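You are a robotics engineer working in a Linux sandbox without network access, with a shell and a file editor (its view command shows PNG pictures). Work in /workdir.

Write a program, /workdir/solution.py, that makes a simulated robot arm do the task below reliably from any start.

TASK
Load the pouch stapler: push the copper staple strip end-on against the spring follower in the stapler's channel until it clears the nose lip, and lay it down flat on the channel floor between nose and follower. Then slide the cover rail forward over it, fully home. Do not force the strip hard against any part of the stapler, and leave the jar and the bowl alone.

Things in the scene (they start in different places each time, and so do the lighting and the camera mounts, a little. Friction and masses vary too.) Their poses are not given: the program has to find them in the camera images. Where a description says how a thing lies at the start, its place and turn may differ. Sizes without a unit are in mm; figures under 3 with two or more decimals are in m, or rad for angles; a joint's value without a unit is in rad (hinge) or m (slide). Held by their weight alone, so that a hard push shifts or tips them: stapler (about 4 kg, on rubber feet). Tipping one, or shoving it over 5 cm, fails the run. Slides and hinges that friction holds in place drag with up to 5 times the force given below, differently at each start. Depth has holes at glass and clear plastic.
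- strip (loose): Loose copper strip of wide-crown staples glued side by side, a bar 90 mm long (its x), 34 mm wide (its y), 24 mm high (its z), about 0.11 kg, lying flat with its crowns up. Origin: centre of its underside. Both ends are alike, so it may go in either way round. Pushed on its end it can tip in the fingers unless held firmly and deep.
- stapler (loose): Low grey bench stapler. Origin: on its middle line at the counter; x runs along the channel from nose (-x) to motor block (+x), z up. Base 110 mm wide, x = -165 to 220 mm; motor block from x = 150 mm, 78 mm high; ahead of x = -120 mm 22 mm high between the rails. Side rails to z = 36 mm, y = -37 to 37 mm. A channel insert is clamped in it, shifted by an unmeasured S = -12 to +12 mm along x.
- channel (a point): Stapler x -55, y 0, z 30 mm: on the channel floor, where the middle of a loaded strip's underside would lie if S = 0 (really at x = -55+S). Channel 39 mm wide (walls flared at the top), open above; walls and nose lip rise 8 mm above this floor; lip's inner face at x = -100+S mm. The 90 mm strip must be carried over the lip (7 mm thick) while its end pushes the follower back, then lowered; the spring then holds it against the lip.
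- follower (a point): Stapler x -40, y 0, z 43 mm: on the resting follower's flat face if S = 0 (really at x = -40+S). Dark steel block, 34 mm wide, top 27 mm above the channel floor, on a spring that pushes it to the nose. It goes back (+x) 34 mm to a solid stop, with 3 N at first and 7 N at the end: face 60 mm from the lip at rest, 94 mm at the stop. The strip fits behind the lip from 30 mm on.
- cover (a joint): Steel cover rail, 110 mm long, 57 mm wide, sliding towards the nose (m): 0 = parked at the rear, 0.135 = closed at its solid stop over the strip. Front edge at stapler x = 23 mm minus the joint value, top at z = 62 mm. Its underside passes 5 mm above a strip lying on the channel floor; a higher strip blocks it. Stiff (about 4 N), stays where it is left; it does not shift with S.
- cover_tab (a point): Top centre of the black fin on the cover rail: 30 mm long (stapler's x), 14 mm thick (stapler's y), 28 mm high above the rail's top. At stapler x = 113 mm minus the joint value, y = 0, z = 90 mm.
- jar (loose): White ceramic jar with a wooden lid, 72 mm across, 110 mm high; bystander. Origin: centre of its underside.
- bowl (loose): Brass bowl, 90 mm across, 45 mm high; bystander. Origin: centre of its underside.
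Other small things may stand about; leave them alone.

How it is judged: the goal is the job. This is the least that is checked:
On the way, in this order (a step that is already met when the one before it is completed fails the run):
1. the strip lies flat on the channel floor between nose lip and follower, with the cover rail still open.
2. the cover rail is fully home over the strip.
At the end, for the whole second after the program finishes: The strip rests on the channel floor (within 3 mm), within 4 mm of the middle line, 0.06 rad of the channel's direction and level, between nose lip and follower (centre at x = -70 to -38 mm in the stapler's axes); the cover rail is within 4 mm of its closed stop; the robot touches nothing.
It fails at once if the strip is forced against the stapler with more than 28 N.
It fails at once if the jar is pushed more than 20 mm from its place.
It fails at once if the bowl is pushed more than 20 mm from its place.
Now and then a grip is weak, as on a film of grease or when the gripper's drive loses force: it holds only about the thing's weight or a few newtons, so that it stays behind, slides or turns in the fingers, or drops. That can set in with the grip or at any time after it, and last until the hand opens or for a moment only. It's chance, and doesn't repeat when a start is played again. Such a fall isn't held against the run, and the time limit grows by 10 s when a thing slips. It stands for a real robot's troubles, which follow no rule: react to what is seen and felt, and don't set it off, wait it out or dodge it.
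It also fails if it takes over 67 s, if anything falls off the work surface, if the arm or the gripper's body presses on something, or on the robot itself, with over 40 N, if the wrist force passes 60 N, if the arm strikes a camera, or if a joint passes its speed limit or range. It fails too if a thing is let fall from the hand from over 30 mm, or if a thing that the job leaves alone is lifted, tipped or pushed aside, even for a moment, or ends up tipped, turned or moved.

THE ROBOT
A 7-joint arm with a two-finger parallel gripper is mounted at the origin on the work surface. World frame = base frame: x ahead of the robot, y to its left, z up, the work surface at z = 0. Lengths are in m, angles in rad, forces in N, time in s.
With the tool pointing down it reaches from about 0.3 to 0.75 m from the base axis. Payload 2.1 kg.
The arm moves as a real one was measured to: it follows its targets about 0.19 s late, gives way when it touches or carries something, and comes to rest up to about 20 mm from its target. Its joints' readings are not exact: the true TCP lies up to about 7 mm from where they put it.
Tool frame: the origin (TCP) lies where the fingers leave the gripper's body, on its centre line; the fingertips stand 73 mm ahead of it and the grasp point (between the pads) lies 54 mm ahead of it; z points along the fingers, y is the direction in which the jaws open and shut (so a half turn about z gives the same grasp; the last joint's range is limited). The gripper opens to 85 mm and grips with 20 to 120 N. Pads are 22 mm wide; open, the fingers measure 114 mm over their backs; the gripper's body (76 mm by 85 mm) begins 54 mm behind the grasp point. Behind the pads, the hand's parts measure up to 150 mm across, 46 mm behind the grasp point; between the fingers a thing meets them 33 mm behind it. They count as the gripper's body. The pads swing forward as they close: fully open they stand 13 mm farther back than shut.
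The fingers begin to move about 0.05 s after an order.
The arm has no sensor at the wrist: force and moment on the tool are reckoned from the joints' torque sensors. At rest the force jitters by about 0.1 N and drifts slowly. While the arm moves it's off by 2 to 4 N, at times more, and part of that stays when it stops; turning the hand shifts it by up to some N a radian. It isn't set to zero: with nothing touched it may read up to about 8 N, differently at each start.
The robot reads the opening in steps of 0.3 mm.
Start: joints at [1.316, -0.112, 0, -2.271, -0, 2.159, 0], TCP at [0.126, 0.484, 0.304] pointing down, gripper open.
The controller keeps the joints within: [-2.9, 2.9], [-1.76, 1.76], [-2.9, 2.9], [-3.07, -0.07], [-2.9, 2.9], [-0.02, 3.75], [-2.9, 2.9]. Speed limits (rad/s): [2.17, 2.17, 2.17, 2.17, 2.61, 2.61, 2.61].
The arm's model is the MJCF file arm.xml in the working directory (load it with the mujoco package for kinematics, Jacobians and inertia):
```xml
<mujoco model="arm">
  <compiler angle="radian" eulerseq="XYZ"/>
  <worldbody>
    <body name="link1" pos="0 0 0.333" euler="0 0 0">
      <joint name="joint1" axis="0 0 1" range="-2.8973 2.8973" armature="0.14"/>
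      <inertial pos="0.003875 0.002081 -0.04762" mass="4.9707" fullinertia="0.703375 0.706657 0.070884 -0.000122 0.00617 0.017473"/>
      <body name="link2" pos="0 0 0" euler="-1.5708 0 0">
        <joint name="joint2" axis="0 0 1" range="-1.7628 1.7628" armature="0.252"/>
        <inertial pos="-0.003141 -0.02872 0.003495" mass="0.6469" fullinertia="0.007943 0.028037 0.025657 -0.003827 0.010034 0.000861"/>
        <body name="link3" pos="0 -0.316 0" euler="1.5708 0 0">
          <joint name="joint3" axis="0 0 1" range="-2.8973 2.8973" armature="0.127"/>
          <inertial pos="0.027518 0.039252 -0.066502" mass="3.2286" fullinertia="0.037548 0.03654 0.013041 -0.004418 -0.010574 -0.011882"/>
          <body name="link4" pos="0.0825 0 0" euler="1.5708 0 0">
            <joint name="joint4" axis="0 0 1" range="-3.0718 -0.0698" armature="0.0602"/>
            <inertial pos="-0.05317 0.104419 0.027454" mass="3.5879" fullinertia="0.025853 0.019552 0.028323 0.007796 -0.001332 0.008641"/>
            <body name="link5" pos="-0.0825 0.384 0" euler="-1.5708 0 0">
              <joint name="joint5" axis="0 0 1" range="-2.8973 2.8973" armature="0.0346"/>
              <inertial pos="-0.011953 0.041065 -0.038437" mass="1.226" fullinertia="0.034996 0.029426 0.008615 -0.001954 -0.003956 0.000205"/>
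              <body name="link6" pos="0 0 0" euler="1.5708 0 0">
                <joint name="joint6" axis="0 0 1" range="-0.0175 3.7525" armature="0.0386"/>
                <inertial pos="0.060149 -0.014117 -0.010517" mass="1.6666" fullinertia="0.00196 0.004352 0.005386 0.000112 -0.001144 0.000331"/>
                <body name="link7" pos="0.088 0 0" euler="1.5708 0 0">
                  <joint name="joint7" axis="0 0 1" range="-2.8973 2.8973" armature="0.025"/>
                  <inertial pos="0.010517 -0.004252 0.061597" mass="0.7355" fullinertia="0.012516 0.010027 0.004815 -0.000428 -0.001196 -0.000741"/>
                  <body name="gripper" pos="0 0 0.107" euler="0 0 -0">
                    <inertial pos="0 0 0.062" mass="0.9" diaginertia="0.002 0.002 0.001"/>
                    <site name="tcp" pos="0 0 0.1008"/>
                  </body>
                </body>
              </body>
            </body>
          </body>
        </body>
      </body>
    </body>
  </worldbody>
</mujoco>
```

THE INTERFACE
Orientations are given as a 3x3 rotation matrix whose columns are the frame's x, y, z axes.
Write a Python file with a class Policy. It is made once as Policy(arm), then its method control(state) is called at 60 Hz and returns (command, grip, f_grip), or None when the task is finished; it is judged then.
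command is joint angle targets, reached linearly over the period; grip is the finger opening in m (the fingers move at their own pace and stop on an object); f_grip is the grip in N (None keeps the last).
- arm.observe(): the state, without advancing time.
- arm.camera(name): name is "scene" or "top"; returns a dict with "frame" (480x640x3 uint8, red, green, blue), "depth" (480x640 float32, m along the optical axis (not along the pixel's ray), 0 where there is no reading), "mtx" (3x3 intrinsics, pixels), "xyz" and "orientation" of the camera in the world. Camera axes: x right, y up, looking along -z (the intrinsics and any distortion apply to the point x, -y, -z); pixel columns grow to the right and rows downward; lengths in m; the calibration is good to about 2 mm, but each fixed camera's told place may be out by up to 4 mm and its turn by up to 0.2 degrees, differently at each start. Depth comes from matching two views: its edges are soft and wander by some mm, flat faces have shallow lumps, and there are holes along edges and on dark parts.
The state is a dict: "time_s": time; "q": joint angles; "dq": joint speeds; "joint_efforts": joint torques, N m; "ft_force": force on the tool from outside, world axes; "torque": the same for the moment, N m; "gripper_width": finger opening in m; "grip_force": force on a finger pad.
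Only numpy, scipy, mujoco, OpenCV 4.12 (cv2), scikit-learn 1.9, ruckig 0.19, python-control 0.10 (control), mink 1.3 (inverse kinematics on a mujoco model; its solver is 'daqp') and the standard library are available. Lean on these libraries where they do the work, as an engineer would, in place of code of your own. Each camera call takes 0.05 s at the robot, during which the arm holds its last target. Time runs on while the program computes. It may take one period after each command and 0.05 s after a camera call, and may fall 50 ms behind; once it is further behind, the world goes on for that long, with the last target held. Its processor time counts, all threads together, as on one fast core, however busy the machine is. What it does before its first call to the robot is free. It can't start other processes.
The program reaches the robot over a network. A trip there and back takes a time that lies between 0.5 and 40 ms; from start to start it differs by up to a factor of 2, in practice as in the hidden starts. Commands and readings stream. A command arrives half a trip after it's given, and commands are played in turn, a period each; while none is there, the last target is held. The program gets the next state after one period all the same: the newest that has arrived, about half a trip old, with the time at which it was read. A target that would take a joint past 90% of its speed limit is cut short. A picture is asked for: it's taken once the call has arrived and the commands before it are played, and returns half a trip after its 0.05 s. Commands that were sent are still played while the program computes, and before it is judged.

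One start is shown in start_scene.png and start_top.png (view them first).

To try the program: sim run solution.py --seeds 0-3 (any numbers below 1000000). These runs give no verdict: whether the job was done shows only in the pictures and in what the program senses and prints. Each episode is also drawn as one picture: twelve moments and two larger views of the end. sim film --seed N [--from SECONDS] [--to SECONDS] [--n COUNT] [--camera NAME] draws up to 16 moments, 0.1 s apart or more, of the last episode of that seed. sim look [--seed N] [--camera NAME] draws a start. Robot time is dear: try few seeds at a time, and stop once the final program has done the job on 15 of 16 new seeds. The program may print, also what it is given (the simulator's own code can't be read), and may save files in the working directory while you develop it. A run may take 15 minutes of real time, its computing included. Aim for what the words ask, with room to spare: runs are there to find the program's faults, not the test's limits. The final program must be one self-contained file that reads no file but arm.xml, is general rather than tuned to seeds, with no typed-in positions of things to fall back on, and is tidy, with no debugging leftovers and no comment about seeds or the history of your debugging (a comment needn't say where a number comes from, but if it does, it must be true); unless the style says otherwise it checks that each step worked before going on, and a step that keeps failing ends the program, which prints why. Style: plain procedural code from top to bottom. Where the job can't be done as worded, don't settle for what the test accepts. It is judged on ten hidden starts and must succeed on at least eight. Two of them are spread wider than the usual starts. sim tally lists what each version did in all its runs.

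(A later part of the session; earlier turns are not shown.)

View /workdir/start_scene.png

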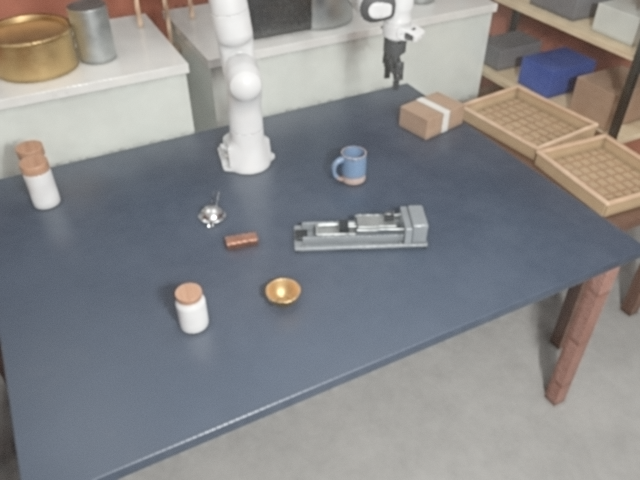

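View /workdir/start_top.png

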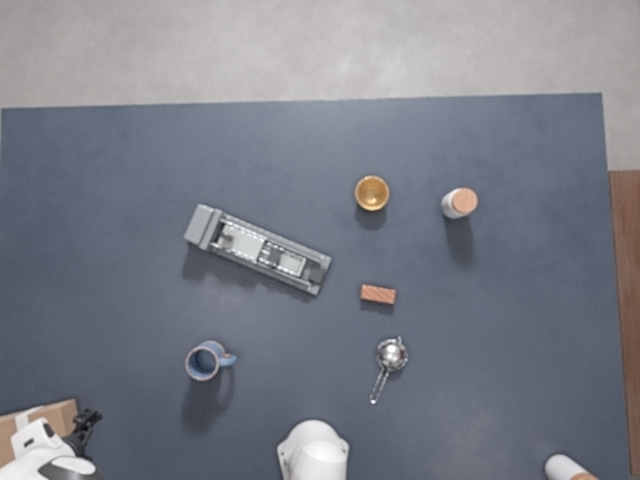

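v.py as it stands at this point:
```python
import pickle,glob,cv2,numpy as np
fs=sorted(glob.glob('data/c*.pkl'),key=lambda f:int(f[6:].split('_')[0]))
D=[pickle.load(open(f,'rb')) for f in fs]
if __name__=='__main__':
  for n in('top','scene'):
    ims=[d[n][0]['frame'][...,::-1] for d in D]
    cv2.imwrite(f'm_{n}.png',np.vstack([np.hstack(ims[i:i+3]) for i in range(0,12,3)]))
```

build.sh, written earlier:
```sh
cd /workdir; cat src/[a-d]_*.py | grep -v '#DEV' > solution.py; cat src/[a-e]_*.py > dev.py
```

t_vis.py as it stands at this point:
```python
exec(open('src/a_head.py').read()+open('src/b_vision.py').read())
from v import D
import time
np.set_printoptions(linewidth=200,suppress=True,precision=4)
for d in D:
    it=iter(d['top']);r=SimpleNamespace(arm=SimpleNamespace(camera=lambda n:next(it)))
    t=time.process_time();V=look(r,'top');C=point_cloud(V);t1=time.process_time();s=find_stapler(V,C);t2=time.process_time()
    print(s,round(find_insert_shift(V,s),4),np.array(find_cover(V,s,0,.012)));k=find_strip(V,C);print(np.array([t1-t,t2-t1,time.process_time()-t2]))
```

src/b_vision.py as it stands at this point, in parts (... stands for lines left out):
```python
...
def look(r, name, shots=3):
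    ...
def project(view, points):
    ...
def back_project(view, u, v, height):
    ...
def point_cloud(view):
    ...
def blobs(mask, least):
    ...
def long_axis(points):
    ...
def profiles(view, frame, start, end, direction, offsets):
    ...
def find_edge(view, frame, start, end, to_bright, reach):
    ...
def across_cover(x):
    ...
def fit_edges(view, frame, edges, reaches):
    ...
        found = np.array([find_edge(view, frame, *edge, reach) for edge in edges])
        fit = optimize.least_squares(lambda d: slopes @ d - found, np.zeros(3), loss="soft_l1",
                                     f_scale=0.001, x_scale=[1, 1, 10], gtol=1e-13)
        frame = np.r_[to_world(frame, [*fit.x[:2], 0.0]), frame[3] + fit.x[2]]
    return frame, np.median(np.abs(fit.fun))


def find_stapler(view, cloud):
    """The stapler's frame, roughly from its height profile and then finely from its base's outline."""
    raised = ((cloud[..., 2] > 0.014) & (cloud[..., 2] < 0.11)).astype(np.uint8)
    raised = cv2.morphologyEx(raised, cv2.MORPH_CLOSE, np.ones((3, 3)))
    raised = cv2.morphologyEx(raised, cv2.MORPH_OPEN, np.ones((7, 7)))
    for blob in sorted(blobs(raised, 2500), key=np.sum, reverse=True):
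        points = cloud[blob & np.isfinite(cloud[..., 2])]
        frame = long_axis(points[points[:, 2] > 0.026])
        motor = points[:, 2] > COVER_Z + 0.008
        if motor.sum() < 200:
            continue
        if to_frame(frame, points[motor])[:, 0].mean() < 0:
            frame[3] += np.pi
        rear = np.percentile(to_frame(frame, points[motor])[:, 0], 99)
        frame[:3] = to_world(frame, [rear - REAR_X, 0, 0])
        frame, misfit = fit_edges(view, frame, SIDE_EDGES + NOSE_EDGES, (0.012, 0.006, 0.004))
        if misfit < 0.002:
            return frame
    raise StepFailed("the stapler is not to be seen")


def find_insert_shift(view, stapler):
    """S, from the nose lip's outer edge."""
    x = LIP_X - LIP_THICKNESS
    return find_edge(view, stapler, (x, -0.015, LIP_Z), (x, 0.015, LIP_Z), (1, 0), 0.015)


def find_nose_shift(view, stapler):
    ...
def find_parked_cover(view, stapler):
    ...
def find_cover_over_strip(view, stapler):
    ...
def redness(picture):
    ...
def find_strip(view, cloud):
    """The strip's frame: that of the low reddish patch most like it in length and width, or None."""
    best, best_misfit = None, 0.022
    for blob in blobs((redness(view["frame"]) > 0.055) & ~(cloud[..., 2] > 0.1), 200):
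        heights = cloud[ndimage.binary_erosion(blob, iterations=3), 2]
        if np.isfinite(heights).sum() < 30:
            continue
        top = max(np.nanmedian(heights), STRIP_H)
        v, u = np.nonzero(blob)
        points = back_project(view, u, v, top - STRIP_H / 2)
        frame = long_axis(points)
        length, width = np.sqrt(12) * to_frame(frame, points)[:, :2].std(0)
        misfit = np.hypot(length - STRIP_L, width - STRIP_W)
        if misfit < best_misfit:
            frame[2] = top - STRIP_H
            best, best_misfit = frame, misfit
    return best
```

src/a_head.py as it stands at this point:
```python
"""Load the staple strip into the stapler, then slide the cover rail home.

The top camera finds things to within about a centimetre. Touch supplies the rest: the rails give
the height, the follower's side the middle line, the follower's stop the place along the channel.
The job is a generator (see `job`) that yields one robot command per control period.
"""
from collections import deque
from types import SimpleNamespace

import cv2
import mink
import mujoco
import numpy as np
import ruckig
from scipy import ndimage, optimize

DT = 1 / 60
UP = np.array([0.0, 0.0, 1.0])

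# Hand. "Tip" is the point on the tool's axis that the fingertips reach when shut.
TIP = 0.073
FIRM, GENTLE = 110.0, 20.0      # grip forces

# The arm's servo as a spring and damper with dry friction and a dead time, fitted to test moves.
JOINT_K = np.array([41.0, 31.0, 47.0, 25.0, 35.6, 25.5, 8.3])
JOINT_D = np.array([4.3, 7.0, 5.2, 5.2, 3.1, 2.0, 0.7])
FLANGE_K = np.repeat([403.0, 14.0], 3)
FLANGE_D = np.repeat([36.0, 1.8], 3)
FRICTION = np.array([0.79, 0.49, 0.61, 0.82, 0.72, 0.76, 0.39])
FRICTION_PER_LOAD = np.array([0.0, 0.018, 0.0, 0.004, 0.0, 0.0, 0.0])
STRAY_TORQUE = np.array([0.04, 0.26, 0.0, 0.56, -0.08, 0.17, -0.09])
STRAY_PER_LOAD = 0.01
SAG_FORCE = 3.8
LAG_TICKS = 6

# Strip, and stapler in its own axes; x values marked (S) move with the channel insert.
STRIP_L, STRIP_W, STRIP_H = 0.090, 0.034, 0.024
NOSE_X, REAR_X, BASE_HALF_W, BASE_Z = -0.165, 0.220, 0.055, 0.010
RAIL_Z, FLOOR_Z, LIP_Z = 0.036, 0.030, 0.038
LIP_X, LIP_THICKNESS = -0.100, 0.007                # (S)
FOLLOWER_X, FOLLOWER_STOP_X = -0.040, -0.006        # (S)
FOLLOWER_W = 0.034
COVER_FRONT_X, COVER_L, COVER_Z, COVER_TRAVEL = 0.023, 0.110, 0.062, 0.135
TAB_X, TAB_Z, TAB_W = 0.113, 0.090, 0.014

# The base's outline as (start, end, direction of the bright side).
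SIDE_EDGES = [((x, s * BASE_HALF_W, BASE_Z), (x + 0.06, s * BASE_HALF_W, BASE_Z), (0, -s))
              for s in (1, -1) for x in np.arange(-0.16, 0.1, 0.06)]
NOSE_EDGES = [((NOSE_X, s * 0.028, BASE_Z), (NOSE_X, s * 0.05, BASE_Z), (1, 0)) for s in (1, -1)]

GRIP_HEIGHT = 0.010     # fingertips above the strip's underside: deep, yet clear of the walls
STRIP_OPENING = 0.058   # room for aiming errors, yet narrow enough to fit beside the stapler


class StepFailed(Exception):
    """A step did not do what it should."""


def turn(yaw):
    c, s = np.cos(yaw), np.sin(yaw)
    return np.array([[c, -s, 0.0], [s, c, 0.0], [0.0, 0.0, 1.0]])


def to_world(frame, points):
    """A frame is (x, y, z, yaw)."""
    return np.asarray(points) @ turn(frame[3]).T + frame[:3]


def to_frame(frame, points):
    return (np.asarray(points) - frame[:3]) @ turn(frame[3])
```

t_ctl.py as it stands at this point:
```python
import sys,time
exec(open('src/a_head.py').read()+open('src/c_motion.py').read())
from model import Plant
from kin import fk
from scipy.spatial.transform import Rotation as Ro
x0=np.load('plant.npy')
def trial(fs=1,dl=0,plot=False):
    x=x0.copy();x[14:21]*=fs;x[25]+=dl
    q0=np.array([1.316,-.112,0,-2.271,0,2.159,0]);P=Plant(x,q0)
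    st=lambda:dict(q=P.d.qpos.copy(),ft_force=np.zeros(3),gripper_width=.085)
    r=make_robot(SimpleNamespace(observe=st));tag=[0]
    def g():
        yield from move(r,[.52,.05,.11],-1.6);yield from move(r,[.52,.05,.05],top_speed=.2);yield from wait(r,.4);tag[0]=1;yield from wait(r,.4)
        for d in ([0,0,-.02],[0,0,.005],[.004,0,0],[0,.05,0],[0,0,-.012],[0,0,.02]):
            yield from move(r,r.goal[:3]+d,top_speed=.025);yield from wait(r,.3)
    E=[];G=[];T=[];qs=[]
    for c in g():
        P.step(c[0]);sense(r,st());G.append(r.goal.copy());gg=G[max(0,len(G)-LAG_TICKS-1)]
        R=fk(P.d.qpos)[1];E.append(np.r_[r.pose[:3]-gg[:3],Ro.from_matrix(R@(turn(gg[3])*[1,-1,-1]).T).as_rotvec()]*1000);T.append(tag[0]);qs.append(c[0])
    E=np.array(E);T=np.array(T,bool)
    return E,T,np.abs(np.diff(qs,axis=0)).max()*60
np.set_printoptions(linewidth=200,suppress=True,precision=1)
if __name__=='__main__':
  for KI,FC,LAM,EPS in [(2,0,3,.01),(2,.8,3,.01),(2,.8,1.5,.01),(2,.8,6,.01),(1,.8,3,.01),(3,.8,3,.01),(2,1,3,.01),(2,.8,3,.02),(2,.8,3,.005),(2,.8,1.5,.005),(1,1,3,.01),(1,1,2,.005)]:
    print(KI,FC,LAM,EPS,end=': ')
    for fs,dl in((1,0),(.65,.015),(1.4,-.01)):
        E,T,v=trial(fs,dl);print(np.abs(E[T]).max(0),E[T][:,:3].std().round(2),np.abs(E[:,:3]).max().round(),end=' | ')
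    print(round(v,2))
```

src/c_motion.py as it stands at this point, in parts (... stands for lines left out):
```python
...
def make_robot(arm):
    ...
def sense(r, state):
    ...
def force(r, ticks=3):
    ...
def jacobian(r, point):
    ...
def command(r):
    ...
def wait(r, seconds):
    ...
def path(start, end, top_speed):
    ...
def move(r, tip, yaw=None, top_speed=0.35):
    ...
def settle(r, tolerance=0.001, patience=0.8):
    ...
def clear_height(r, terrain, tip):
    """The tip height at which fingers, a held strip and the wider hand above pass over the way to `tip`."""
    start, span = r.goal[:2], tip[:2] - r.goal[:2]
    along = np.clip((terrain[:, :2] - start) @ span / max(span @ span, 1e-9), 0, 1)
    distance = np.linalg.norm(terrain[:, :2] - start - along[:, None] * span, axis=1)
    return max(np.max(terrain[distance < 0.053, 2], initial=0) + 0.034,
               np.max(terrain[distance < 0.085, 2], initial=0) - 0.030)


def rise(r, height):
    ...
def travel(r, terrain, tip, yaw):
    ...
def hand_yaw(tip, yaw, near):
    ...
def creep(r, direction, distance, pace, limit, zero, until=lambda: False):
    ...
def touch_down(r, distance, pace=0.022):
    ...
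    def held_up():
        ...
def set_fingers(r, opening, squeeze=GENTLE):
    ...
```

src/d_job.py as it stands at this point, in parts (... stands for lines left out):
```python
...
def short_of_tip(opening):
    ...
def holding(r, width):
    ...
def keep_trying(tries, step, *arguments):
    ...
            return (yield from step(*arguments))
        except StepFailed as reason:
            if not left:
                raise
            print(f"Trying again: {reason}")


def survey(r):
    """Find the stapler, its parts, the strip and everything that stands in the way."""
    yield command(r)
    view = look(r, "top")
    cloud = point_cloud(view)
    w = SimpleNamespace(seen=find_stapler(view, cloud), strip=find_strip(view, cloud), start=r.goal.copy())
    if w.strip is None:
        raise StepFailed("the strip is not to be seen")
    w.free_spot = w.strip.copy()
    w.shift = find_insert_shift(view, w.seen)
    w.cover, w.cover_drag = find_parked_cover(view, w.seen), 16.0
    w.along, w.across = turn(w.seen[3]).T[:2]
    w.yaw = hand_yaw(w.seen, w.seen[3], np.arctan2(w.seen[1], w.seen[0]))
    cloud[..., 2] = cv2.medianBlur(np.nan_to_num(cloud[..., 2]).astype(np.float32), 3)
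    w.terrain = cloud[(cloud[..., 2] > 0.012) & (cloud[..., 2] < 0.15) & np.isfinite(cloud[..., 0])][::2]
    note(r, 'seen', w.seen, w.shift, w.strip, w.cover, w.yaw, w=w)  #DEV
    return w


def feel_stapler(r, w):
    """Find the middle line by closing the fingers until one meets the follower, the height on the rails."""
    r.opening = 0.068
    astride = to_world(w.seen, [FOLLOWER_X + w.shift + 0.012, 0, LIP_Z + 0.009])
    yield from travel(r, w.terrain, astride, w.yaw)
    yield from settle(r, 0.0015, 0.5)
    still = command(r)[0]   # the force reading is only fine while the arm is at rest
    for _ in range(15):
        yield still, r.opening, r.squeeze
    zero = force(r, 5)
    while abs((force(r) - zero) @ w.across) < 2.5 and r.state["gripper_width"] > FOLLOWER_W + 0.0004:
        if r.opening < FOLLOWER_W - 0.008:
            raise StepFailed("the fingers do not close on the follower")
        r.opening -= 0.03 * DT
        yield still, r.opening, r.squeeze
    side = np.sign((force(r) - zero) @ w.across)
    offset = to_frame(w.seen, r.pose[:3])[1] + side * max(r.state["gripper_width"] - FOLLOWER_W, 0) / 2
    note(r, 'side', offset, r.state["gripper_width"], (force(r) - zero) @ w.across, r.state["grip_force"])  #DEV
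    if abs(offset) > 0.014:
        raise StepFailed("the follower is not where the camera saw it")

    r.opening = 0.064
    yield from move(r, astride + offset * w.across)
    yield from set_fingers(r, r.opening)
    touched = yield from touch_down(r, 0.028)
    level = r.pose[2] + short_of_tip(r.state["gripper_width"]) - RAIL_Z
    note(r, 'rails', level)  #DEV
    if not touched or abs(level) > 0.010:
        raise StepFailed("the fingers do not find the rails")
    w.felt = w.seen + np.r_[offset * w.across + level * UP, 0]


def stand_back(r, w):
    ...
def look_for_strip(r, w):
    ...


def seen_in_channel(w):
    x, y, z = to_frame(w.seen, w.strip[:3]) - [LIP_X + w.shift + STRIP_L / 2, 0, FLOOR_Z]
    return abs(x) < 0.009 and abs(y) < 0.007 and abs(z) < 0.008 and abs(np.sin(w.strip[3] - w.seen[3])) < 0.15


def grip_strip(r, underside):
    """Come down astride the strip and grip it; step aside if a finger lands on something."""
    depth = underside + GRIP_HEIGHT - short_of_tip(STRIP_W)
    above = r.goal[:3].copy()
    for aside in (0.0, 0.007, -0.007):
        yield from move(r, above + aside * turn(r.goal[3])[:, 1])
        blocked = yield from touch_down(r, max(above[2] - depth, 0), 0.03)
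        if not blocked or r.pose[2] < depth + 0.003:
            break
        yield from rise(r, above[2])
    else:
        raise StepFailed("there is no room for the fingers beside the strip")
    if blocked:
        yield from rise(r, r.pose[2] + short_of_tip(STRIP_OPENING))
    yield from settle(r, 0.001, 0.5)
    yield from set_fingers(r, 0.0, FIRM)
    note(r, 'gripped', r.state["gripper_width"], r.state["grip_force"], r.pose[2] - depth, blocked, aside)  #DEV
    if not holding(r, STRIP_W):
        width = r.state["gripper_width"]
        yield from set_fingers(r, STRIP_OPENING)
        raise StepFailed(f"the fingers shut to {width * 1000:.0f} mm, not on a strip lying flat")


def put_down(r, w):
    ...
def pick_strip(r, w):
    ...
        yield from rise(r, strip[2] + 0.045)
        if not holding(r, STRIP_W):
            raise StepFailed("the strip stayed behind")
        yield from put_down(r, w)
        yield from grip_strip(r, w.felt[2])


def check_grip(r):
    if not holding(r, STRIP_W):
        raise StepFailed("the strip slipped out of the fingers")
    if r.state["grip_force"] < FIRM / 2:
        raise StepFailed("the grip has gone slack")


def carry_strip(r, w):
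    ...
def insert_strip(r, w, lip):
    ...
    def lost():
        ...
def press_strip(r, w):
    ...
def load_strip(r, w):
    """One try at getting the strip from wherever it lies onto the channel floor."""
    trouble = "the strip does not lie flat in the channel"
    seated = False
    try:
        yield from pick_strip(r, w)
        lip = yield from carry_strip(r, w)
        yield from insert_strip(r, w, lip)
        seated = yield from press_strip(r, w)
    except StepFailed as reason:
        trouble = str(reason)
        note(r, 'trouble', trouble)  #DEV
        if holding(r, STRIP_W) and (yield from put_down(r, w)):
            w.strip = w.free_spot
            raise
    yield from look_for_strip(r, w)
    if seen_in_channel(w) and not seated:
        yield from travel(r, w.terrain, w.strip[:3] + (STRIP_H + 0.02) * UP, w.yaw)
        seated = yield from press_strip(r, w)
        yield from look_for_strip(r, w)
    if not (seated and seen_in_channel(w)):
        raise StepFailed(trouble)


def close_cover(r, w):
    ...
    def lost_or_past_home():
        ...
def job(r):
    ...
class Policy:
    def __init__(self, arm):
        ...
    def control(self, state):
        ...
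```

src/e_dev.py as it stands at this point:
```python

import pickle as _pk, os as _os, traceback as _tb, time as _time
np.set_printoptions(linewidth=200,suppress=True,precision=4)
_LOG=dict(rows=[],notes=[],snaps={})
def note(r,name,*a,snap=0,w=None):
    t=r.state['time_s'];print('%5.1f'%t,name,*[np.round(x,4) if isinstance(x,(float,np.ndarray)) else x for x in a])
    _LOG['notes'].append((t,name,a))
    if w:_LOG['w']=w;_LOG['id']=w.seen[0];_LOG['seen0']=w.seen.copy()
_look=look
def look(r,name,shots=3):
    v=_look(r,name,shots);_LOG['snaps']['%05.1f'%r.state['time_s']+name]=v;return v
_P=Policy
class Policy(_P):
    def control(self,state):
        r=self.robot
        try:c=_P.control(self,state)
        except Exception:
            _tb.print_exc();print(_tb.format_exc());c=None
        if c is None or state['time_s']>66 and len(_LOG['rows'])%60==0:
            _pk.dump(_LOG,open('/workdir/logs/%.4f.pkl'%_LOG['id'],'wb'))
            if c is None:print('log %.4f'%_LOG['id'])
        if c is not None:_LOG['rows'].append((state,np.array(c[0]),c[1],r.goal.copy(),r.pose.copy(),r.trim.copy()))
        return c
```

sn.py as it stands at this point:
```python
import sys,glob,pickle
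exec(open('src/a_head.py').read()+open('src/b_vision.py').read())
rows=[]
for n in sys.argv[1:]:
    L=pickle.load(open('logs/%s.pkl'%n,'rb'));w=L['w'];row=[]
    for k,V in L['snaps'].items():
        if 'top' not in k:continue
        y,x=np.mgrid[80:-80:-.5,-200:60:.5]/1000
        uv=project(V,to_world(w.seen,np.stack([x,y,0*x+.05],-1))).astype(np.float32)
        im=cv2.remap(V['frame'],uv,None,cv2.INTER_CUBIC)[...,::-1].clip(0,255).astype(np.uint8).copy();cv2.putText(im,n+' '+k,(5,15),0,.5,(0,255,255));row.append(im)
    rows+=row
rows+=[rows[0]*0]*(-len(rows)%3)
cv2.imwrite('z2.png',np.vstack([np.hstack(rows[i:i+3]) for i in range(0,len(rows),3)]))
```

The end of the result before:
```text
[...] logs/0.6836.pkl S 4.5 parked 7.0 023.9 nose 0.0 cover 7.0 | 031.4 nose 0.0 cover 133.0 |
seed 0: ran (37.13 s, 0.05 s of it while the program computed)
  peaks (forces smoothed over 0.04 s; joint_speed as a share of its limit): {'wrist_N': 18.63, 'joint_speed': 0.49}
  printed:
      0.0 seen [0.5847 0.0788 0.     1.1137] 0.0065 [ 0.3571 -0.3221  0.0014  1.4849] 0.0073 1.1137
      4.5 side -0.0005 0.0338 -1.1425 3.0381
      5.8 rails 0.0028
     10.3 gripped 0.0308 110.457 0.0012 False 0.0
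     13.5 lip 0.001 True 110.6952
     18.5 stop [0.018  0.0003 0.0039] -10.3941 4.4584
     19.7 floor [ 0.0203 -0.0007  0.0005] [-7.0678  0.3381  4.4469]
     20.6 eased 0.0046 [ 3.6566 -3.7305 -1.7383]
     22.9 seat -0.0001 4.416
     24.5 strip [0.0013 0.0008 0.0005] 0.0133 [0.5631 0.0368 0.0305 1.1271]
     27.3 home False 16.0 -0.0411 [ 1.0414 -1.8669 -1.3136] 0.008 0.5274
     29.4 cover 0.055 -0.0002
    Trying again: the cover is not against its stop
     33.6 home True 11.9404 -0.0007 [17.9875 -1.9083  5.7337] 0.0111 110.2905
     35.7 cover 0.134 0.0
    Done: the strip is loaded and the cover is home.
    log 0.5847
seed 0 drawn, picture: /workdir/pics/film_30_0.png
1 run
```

```bash
cd /workdir; mkdir -p looks; time (for s in $(seq 100 179); do f=$(sim look --seed $s --camera top | sed 's/picture: //'); mv $f looks/$s.png; done); cat > st.py <<'E'
import cv2,glob,numpy as np
rows=[]
for f in sorted(glob.glob('looks/*.png')):
    im=cv2.imread(f).astype(np.float32);red=(im[...,2]-im[...,0])/(im.sum(-1)+30)
    m=(red>.055).astype(np.uint8);m[:,600:]=0;m[400:]=0;m[:115]=0;m[:,:100]=0
    n,l,st,ce=cv2.connectedComponentsWithStats(m);strip=jar=bowl=None
    for i in range(1,n):
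        if st[i,4]<300:continue
        v,u=np.nonzero(l==i);e,V=np.linalg.eigh(np.cov(u,v))
        if e[1]/e[0]>3:strip=(ce[i],V[:,1])
        elif st[i,4]>760:bowl=ce[i]
        else:jar=ce[i]
    if strip is None or jar is None or bowl is None:print(f,'?');continue
    c=np.array([320,255]);P=lambda p,z:(p-c)*(1.385-z)/509*1000
    o=[]
    for b,z,R in((jar,.11,36),(bowl,.04,45)):
        d=P(b,z)-P(strip[0],.012);a=abs(d@strip[1]);y=abs(d[0]*strip[1][1]-d[1]*strip[1][0])
        o+=[a,y,np.hypot(max(a-20,0),max(y-(75 if R==36 else 50),0))-R]
    rows.append((int(f[6:9]),*o))
rows=np.array(rows).round();print(rows[np.argsort(rows[:,3])][:12]);print(rows[np.argsort(rows[:,6])][:5]);print(np.sort(np.hypot(rows[:,1],rows[:,2]))[:10])
ims=[cv2.imread('looks/%d.png'%s)[120:400,130:540] for s in list(rows[np.argsort(rows[:,3])][:8,0])+list(rows[np.argsort(rows[:,6])][:4,0])]
cv2.imwrite('z.png',np.vstack([np.hstack(ims[i:i+4]) for i in (0,4,8)]))
E
python st.py
```

View /workdir/z.png

```text
[[102.  26.  91. -19. 181.  92. 122.]
 [166.   5. 112.   1. 210. 187. 189.]
 [117.  50. 105.   6. 205. 126. 155.]
 [150.  51. 106.   8. 113. 223. 151.]
 [104.  76.  85.  21. 107. 267. 189.]
 [140.  77. 103.  27. 159. 119. 110.]
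 [176.  28. 141.  31. 258. 225. 250.]
 [135.  65. 141.  44. 118. 262. 189.]
 [171.  92. 120.  49.  21. 117.  22.]
 [153. 108.  54.  52. 164. 117. 114.]
 [121.   6. 163.  52. 196. 126. 147.]
 [130. 114.  97.  60. 187.  32. 122.]]
[[136. 245.  74. 189.   3.  90.  -5.]
 [128.  96. 279. 181.  30. 102.   8.]
 [133. 186.  73. 130.  70.  76.  11.]
 [171.  92. 120.  49.  21. 117.  22.]
 [111. 209.  34. 153.  22. 127.  32.]]
[ 94.64142856 112.11155159 114.02192772 116.2970335  117.63077829
 119.64113005 120.74767078 124.19742348 128.60015552 134.37261626]

real	3m47.665s
user	0m2.833s
sys	0m0.747s
```

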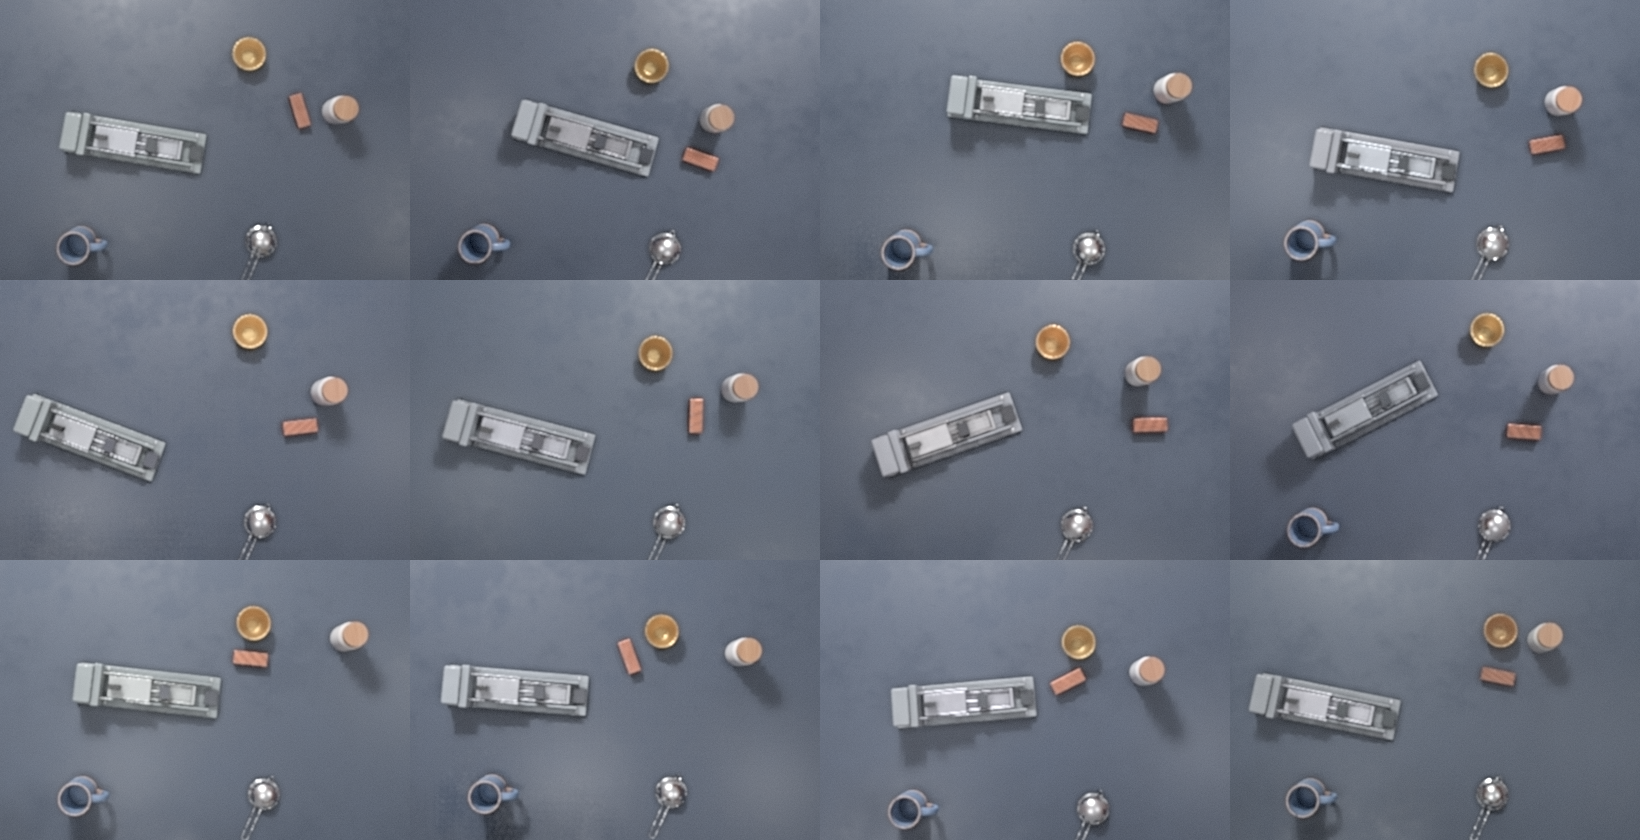

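```bash
cd /workdir; python - <<'E'
s=open('src/b_vision.py').read()
i=s.index("def find_stapler");j=s.index("def find_insert_shift")
s=s[:i]+'''def find_terrain(cloud):
    """Points on everything that stands on the counter."""
    heights = cv2.medianBlur(np.nan_to_num(cloud[..., 2]).astype(np.float32), 3)
    return cloud[(heights > 0.010) & (heights < 0.15) & (np.abs(cloud[..., 2] - heights) < 0.008)]


def find_stapler(view, terrain):
    """The stapler's frame, roughly from its height profile and then finely from its base's outline."""
    cell, size = 0.005, 300
    x, y = np.meshgrid(np.arange(NOSE_X, REAR_X, cell) + cell / 2,
                       np.arange(-BASE_HALF_W, BASE_HALF_W, cell) + cell / 2)
    on_cover = (x > COVER_FRONT_X) & (x < COVER_FRONT_X + COVER_L) & (np.abs(y) < COVER_W / 2)
    on_rails = (x > RAIL_FRONT_X) & (np.abs(y) < RAIL_HALF_W)
    model = np.select([x > MOTOR_X, on_cover, on_rails], [MOTOR_Z, COVER_Z, RAIL_Z], BASE_Z).astype(np.float32)
    matches = []
    for yaw in np.radians(np.arange(0, 360, 3)):
        frame = np.r_[np.median(terrain[:, :2], axis=0), 0.0, yaw]
        frame[:3] = to_world(frame, [-size * cell / 2, -size * cell / 2, 0])
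        cells = np.clip(to_frame(frame, terrain)[:, :2] / cell, 0, size - 1).astype(int)
        heights = np.zeros((size, size), np.float32)
        heights[cells[:, 1], cells[:, 0]] = terrain[:, 2]
        cost, _, corner, _ = cv2.minMaxLoc(cv2.matchTemplate(heights, model, cv2.TM_SQDIFF))
        origin = to_world(frame, [corner[0] * cell - NOSE_X, corner[1] * cell + BASE_HALF_W, 0])
        matches.append((cost, *origin, yaw))
    frame, misfit = fit_edges(view, np.array(min(matches)[1:]), SIDE_EDGES + NOSE_EDGES, (0.012, 0.006, 0.004))
    if misfit > 0.002:
        raise StepFailed("the stapler is not to be seen")
    return frame


'''+s[j:]
open('src/b_vision.py','w').write(s)
s=open('src/a_head.py').read()
s=s.replace("RAIL_Z, FLOOR_Z, LIP_Z = 0.036, 0.030, 0.038\n","MOTOR_X, MOTOR_Z = 0.150, 0.078\nRAIL_FRONT_X, RAIL_HALF_W, RAIL_Z = -0.120, 0.037, 0.036\nFLOOR_Z, LIP_Z = 0.030, 0.038\n")
s=s.replace("COVER_FRONT_X, COVER_L, COVER_Z, COVER_TRAVEL = 0.023, 0.110, 0.062, 0.135","COVER_FRONT_X, COVER_L, COVER_W, COVER_Z, COVER_TRAVEL = 0.023, 0.110, 0.057, 0.062, 0.135")
s=s.replace("STRIP_OPENING = 0.058   # room for aiming errors, yet narrow enough to fit beside the stapler\n","")
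s=s.replace("from scipy import ndimage, optimize","from scipy import ndimage, optimize, spatial").replace("from collections import deque\n","from collections import deque\nfrom itertools import product\n")
open('src/a_head.py','w').write(s)

s=open('src/c_motion.py').read()
s=s.replace('''    return max(np.max(terrain[distance < 0.053, 2], initial=0) + 0.034,
               np.max(terrain[distance < 0.085, 2], initial=0) - 0.030)
''','''    needed = terrain[:, 2] + np.where(distance < 0.053, 0.034, 0.053 - distance)
    return np.max(needed[distance < 0.09], initial=0.045)
''')
open('src/c_motion.py','w').write(s)

s=open('src/d_job.py').read()
i=s.index("def survey");j=s.index("def feel_stapler")
s=s[:i]+'''def find_free_spot(terrain, near):
    """The nearest place in easy reach with room for the hand at any turn."""
    steps = np.arange(-30, 31) * 0.01
    spots = near[:2] + np.array(list(product(steps, steps)))
    reach = np.linalg.norm(spots, axis=1)
    spots = spots[(reach > 0.36) & (reach < 0.70) & (spots[:, 0] > 0.25)]
    spots = spots[spatial.KDTree(terrain[:, :2]).query(spots, distance_upper_bound=0.095)[0] > 0.09]
    if not len(spots):
        raise StepFailed("there is no free spot on the counter")
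    return np.r_[spots[np.linalg.norm(spots - near[:2], axis=1).argmin()], 0.0]


def survey(r):
    """Find the stapler, its parts, the strip and everything that stands in the way."""
    yield command(r)
    view = look(r, "top")
    cloud = point_cloud(view)
    terrain = find_terrain(cloud)
    w = SimpleNamespace(seen=find_stapler(view, terrain), strip=find_strip(view, cloud), start=r.goal.copy())
    if w.strip is None:
        raise StepFailed("the strip is not to be seen")
    on_strip = np.abs(to_frame(w.strip, terrain)) < [STRIP_L / 2 + 0.012, STRIP_W / 2 + 0.012, STRIP_H + 0.012]
    w.terrain = terrain[~on_strip.all(1)]
    w.free_spot = find_free_spot(w.terrain, w.strip)
    w.shift = find_insert_shift(view, w.seen)
    w.cover, w.cover_drag = find_parked_cover(view, w.seen), 16.0
    w.along, w.across = turn(w.seen[3]).T[:2]
    w.yaw = hand_yaw(w.seen, w.seen[3], np.arctan2(w.seen[1], w.seen[0]))
    note(r, 'seen', w.seen, w.shift, w.strip, w.cover, w.yaw, w.free_spot, w=w)  #DEV
    return w


'''+s[j:]
i=s.index("def grip_strip");j=s.index("def check_grip")
s=s[:i]+'''def plan_grip(terrain, strip):
    """Opening, and offsets along and across the strip, that keep the hand clear of its neighbours."""
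    near = to_frame(strip, terrain)
    near = near[np.hypot(near[:, 0], near[:, 1]) < 0.13]
    plans = []
    for opening, along, lean in product((0.050, 0.058, 0.070), np.arange(-3, 4) * 0.011, np.arange(-3, 4) / 3):
        play = (opening - STRIP_W) / 2
        across = lean * (play - 0.004)
        clearance = 0.015
        # Fingers, links and body as boxes: half length, half width, and the height of what they meet.
        for *half, height in ((0.012, opening / 2 + 0.0145, 0.014), (0.015, 0.068, 0.05), (0.038, 0.043, 0.07)):
            beyond = np.abs(near[near[:, 2] > height, :2] - [along, across]) - half
            gaps = np.linalg.norm(np.maximum(beyond, 0), axis=1) + np.minimum(beyond.max(1), 0)
            clearance = gaps.min(initial=clearance)
        merit = clearance + 0.3 * min(play - abs(across), 0.012) - 0.01 * opening
        plans.append((merit - 0.002 * (along != 0) - 0.01 * abs(along), clearance, opening, along, across))
    _, clearance, opening, along, across = max(plans)
    note(None, 'plan', clearance, opening, along, across)  #DEV
    if clearance < 0:
        raise StepFailed("the hand cannot get at the strip without touching its neighbours")
    return opening, along, across


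def grip_strip(r, w):
    """Come down astride the strip and grip it; returns how far from its middle, along the hand's x."""
    if not 0.28 < np.hypot(*w.strip[:2]) < 0.77:
        raise StepFailed("the strip lies out of reach")
    strip = np.r_[w.strip[:3], hand_yaw(w.strip, w.strip[3], w.yaw)]
    opening, along, across = plan_grip(w.terrain, strip)
    strip += w.felt - w.seen
    r.opening, r.squeeze = opening, GENTLE
    above = STRIP_H + 0.002 + 0.008 * (w.strip[2] > 0)
    depth = GRIP_HEIGHT - short_of_tip(STRIP_W)
    for aside in np.copysign(0.006, across) * np.array([0, -1, 1]):   # step aside if a finger lands on something
        yield from travel(r, w.terrain, to_world(strip, [along, across + aside, above]), strip[3])
        blocked = yield from touch_down(r, above - depth, 0.03)
        if not blocked or r.pose[2] < strip[2] + depth + 0.003:
            break
        yield from rise(r, strip[2] + above)
    else:
        raise StepFailed("there is no room for the fingers beside the strip")
    if blocked:
        yield from rise(r, r.pose[2] + short_of_tip(opening))
    yield from settle(r, 0.001, 0.5)
    yield from set_fingers(r, 0.0, FIRM)
    note(r, 'gripped', r.state["gripper_width"], r.state["grip_force"], r.pose[2] - depth - strip[2], blocked, aside)  #DEV
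    if not holding(r, STRIP_W):
        width = r.state["gripper_width"]
        yield from set_fingers(r, opening)
        raise StepFailed(f"the fingers shut to {width * 1000:.0f} mm, not on a strip lying flat")
    return along


def put_down(r, w, along=0.0):
    """Lay the held strip on the free spot; True if it did not hang askew, so that its place is known."""
    w.strip = np.r_[w.free_spot, hand_yaw(w.free_spot, r.goal[3], r.goal[3])]
    yield from travel(r, w.terrain, to_world(w.strip + w.felt - w.seen, [along, 0, 0.045]), w.strip[3])
    yield from touch_down(r, 0.045 - GRIP_HEIGHT + 0.002, 0.03)
    known = holding(r, STRIP_W) and r.pose[2] < w.felt[2] + GRIP_HEIGHT + 0.010
    yield from set_fingers(r, 0.058)
    note(r, 'put down', r.pose[2] - w.felt[2], known)  #DEV
    return known


def pick_strip(r, w):
    """Take the strip by its middle. One that is propped up or hemmed in is first moved to the free spot."""
    along = yield from grip_strip(r, w)
    if along != 0 or w.strip[2] > 0:
        yield from rise(r, w.strip[2] + 0.05)
        if not holding(r, STRIP_W):
            raise StepFailed("the strip stayed behind")
        if not (yield from put_down(r, w, along)):
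            raise StepFailed("the strip shifted while being moved to the free spot")
        yield from grip_strip(r, w)


'''+s[j:]
s=s.replace('''            w.strip = w.free_spot
            raise''','''            raise''')
open('src/d_job.py','w').write(s)
s=open('src/b_vision.py').read()
s=s.replace("            frame[2] = top - STRIP_H\n","            frame[2] = top - STRIP_H if top > STRIP_H + 0.0045 else 0.0   # any less is depth noise\n")
open('src/b_vision.py','w').write(s)
s=open('src/e_dev.py').read()
s=s.replace("t=r.state['time_s'];print","t=r.state['time_s'] if r else 0;print")
open('src/e_dev.py','w').write(s)
E
sh build.sh; cat > t_vis.py <<'E'
exec(open('dev.py').read())
from v import D
import time,glob,pickle
Vs=[_look(SimpleNamespace(arm=SimpleNamespace(camera=lambda n,it=iter(d['top']):next(it))),'top') for d in D]
for V in Vs:
    t=time.process_time();C=point_cloud(V);T=find_terrain(C);s=find_stapler(V,T);k=find_strip(V,C);t1=time.process_time()
    on=np.abs(to_frame(k,T))<[STRIP_L/2+.012,STRIP_W/2+.012,STRIP_H+.012];T=T[~on.all(1)]
    f=find_free_spot(T,k);t2=time.process_time();plan_grip(T,k);print(s,f-k[:3],len(T),np.array([t1-t,t2-t1,time.process_time()-t2]))
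E
OMP_NUM_THREADS=1 python t_vis.py
```

```text
  0.0 plan 0.015 0.058 0.0 0.0
[0.5845 0.0787 0.     1.1141] [0. 0. 0.] 10128 [0.4865 0.0082 0.0097]
  0.0 plan 0.015 0.058 0.0 0.0
[0.6481 0.2418 0.     2.0032] [0. 0. 0.] 9970 [0.4533 0.0064 0.0191]
  0.0 plan 0.015 0.058 0.0 0.0
[0.5908 0.0095 0.     1.1864] [0. 0. 0.] 9740 [0.4474 0.007  0.0081]
  0.0 plan 0.015 0.058 0.0 0.0
[0.5008 0.1085 0.     1.6538] [0. 0. 0.] 9814 [0.452  0.0078 0.0083]
  0.0 plan 0.015 0.058 0.0 0.0
[0.4767 0.0753 0.     1.1728] [0. 0. 0.] 8679 [0.4316 0.0074 0.0089]
  0.0 plan 0.015 0.058 0.0 0.0
[0.4525 0.1525 0.     1.3706] [0. 0. 0.] 8895 [0.4313 0.0067 0.0251]
  0.0 plan 0.015 0.058 0.0 0.0
[0.5363 0.1181 0.     1.4585] [-0.02  0.    0.  ] 10149 [0.4407 0.0072 0.0335]
  0.0 plan 0.015 0.058 0.0 0.0
[0.5352 0.2164 0.     1.3153] [0. 0. 0.] 9308 [0.4398 0.0069 0.0081]
  0.0 plan 0.015 0.058 0.0 0.0
[0.4727 0.0117 0.     1.8473] [-0.01  0.    0.  ] 8761 [0.4329 0.0067 0.0324]
  0.0 plan 0.015 0.058 0.0 0.0
[0.6837 0.1441 0.     1.8375] [0. 0. 0.] 9930 [0.4529 0.0072 0.008 ]
  0.0 plan 0.015 0.058 0.0 0.0
[0.5165 0.0687 0.     1.2381] [ 0.   -0.03  0.  ] 9577 [0.449  0.0081 0.0169]
  0.0 plan 0.015 0.058 0.0 0.0
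[0.501  0.0384 0.     1.1274] [-0.01  0.    0.  ] 9760 [0.4541 0.0065 0.0333]
```

```bash
cd /workdir; for s in 102 136 117 166; do sim run dev.py --seeds $s; done
```

```text
seed 102: ran (38.48 s, 0.32 s of it while the program computed)
  peaks (forces smoothed over 0.04 s; joint_speed as a share of its limit): {'wrist_N': 18.56, 'joint_speed': 0.51}
  printed:
      0.0 seen [0.5139 0.0976 0.     1.3828] 0.003 [ 0.596  -0.3354  0.      0.2399] 0.004 1.3828 [ 0.596  -0.3054  0.    ]
      4.5 side -0.0004 0.0338 -1.6678 2.8247
      5.8 rails 0.0024
      0.0 plan 0.015 0.058 0.033 0.0
     10.2 gripped 0.0312 108.9188 0.0017 False 0.0
     13.9 put down 0.0123 True
      0.0 plan 0.015 0.058 0.0 0.0
     16.7 gripped 0.0312 110.8748 0.0016 False 0.0
     20.1 lip -0.0 True 109.85
     24.1 stop [0.0001 0.0002 0.0039] -12.2269 109.0034
     25.3 floor [ 0.0001 -0.0003  0.0004] [-10.9706   0.0239   1.2984]
     26.5 eased 0.004 [ 3.8876 -3.4995 -1.2358]
     28.6 seat -0.0001 4.5126
     30.3 strip [0.0015 0.0009 0.001 ] -0.0088 [0.5035 0.0481 0.031  1.3739]
     34.9 home True 12.6636 0.0017 [18.7107 -0.8392  8.1613] 0.0111 110.2187
     37.1 cover 0.135 0.0
    Done: the strip is loaded and the cover is home.
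    log 0.5139
seed 102 drawn, picture: /workdir/pics/film_31_102.png
1 run
seed 136: ran (31.34 s, 0.29 s of it while the program computed)
  peaks (forces smoothed over 0.04 s; joint_speed as a share of its limit): {'wrist_N': 15.29, 'joint_speed': 0.51}
  printed:
      0.0 seen [0.5215 0.0681 0.     1.4547] 0.0065 [ 0.609  -0.1843  0.      1.477 ] 0.004 1.4547 [ 0.569  -0.1943  0.    ]
      4.4 side -0.0008 0.0348 -3.3129 1.3233
      5.7 rails 0.0025
      0.0 plan 0.015 0.05 0.0 0.0
      9.4 gripped 0.0312 111.8704 0.0019 False 0.0
     12.3 lip 0.0001 True 112.5336
     16.8 stop [0.0024 0.0006 0.0043] -12.0272 112.2158
     17.9 floor [ 0.0021 -0.0003  0.0004] [-9.1441  1.4155  3.1677]
     18.6 eased 0.0044 [4.9158 0.3154 1.9829]
     20.8 seat -0.0001 4.7069
     22.8 strip [0.0015 0.0009 0.0003] 0.0317 [0.5151 0.0214 0.0303 1.4864]
     27.4 home True 4.2433 0.0011 [10.5238  0.2391  8.3447] 0.0111 110.0442
     29.9 cover 0.1345 0.0
    Done: the strip is loaded and the cover is home.
    log 0.5215
seed 136 drawn, picture: /workdir/pics/film_32_136.png
1 run
seed 117: ran (33.77 s, 0.37 s of it while the program computed)
  peaks (forces smoothed over 0.04 s; joint_speed as a share of its limit): {'wrist_N': 19.82, 'joint_speed': 0.5}
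  printed:
      0.0 seen [ 0.62   -0.0591  0.      1.4394] -0.0005 [ 0.5709 -0.3597  0.      1.3396] 0.002 1.4394 [ 0.5609 -0.3597  0.    ]
      4.8 side -0.0052 0.0358 -3.0507 2.5097
      6.3 rails 0.0032
      0.0 plan 0.015 0.058 0.0 0.0
     10.5 gripped 0.0312 110.5234 0.0015 False 0.0
     13.9 lip 0.0003 True 111.3218
     17.9 stop [0.0016 0.0003 0.0043] -12.2131 110.8704
     19.0 floor [ 0.0013 -0.0004  0.0006] [-9.0163 -0.7019  3.3231]
     20.1 eased 0.0049 [ 3.6948 -1.8446  1.0179]
     22.6 seat -0.0001 4.1855
     24.8 strip [ 0.0006  0.0004 -0.001 ] 0.0161 [ 0.6124 -0.1135  0.029   1.4555]
     29.7 home True 7.3671 0.0017 [13.4723  3.7764 12.6886] 0.0111 110.8728
     32.4 cover 0.1345 0.0003
    Done: the strip is loaded and the cover is home.
    log 0.6200
seed 117 drawn, picture: /workdir/pics/film_33_117.png
1 run
seed 166: stopped at 77.00 s: out of time (77.0 s, 1.54 s of it while the program computed)
  peaks (forces smoothed over 0.04 s; joint_speed as a share of its limit): {'wrist_N': 13.54, 'joint_speed': 0.51}
  printed:
      0.0 seen [ 0.5229 -0.0229  0.      1.3191] -0.015 [ 0.4797 -0.3096  0.      1.265 ] 0.0053 1.3191 [ 0.4697 -0.2996  0.    ]
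      4.8 side 0.0005 0.0338 -0.2833 0.0
      6.4 rails 0.0024
      0.0 plan 0.015 0.058 0.0 0.0
     10.4 gripped 0.0312 110.5024 0.0017 False 0.0
     13.4 lip 0.0004 True 111.4729
     18.3 stop [0.0169 0.001  0.0045] -7.9998 110.7052
     19.6 floor [ 0.0219 -0.0007  0.007 ] [-9.8813  3.0336 10.1653]
     22.0 eased 0.037 [-0.2408  1.2126  4.732 ]
     22.4 trouble the strip did not go down behind the lip
     24.4 strip [-0.0133  0.005   0.0055] -0.0154 [ 0.4973 -0.1024  0.0355  1.3037]
    Trying again: the strip did not go down behind the lip
      0.0 plan 0.015 0.058 0.0 0.0
     28.1 gripped 0.0315 106.3401 0.0017 False 0.0
     31.9 put down 0.01 True
      0.0 plan 0.015 0.058 0.0 0.0
     34.2 gripped 0.0312 107.7814 0.0016 False 0.0
     37.0 lip 0.0003 True 108.7655
     41.7 stop [0.017  0.0009 0.0045] -7.6534 107.7094
     43.1 floor [ 0.0223 -0.0014  0.0062] [-5.8458  2.1979 10.2388]
     43.8 eased 0.0005 [ 4.1758 -1.5585 -0.6088]
     44.2 trouble the strip did not go down behind the lip
     46.1 strip [0.0261 0.0045 0.0051] 0.0031 [ 0.5076 -0.0643  0.0351  1.3221]
    Trying again: the strip did not go down behind the lip
      0.0 plan 0.015 0.058 -0.022 0.0
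     49.7 gripped 0.0312 108.9085 0.0025 False 0.0
     54.0 put down 0.0119 True
      0.0 plan 0.015 0.058 0.0 0.0
     57.1 gripped 0.0312 110.5948 0.0015 False 0.0
     59.9 lip 0.0001 True 111.9354
     64.5 stop [ 0.017  -0.0008  0.0068] -8.4644 111.0295
     65.4 floor [ 0.0212 -0.0015  0.0139] [-7.932   1.8097 10.3669]
     67.8 eased 0.0358 [ 0.501  -1.018   4.0175]
     68.4 trouble the strip did not go down behind the lip
     70.7 strip [-0.0092  0.0047  0.0032] -0.1114 [ 0.4986 -0.0985  0.0332  1.2074]
    Trying again: the strip did not go down behind the lip
      0.0 plan 0.015 0.058 0.0 0.0
     75.1 gripped 0.0318 105.2152 0.0021 False 0.0
seed 166 drawn, picture: /workdir/pics/film_34_166.png
1 run
```

```bash
cd /workdir; sed -i "s/%(_LOG\['id'\])//" src/e_dev.py; ls -t logs | head -5; python sn.py 0.5229; cat > df.py <<'E'
import sys,pickle,cv2,numpy as np
rows=[]
for n in sys.argv[1:]:
    S=list(pickle.load(open('logs/%s.pkl'%n,'rb'))['snaps'].values());a,b=S[0]['frame'][130:330,330:520,::-1],S[-1]['frame'][130:330,330:520,::-1]
    rows.append(cv2.resize(np.hstack([a,b,128+3*(a-b)]).clip(0,255).astype(np.uint8),None,fx=2,fy=2))
cv2.imwrite('z.png',np.vstack(rows))
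E
python df.py 0.5139 0.5215 0.5229
```

View /workdir/z2.png

View /workdir/z.png

```text
0.5229.pkl
0.6200.pkl
0.5215.pkl
0.5139.pkl
0.5847.pkl
```

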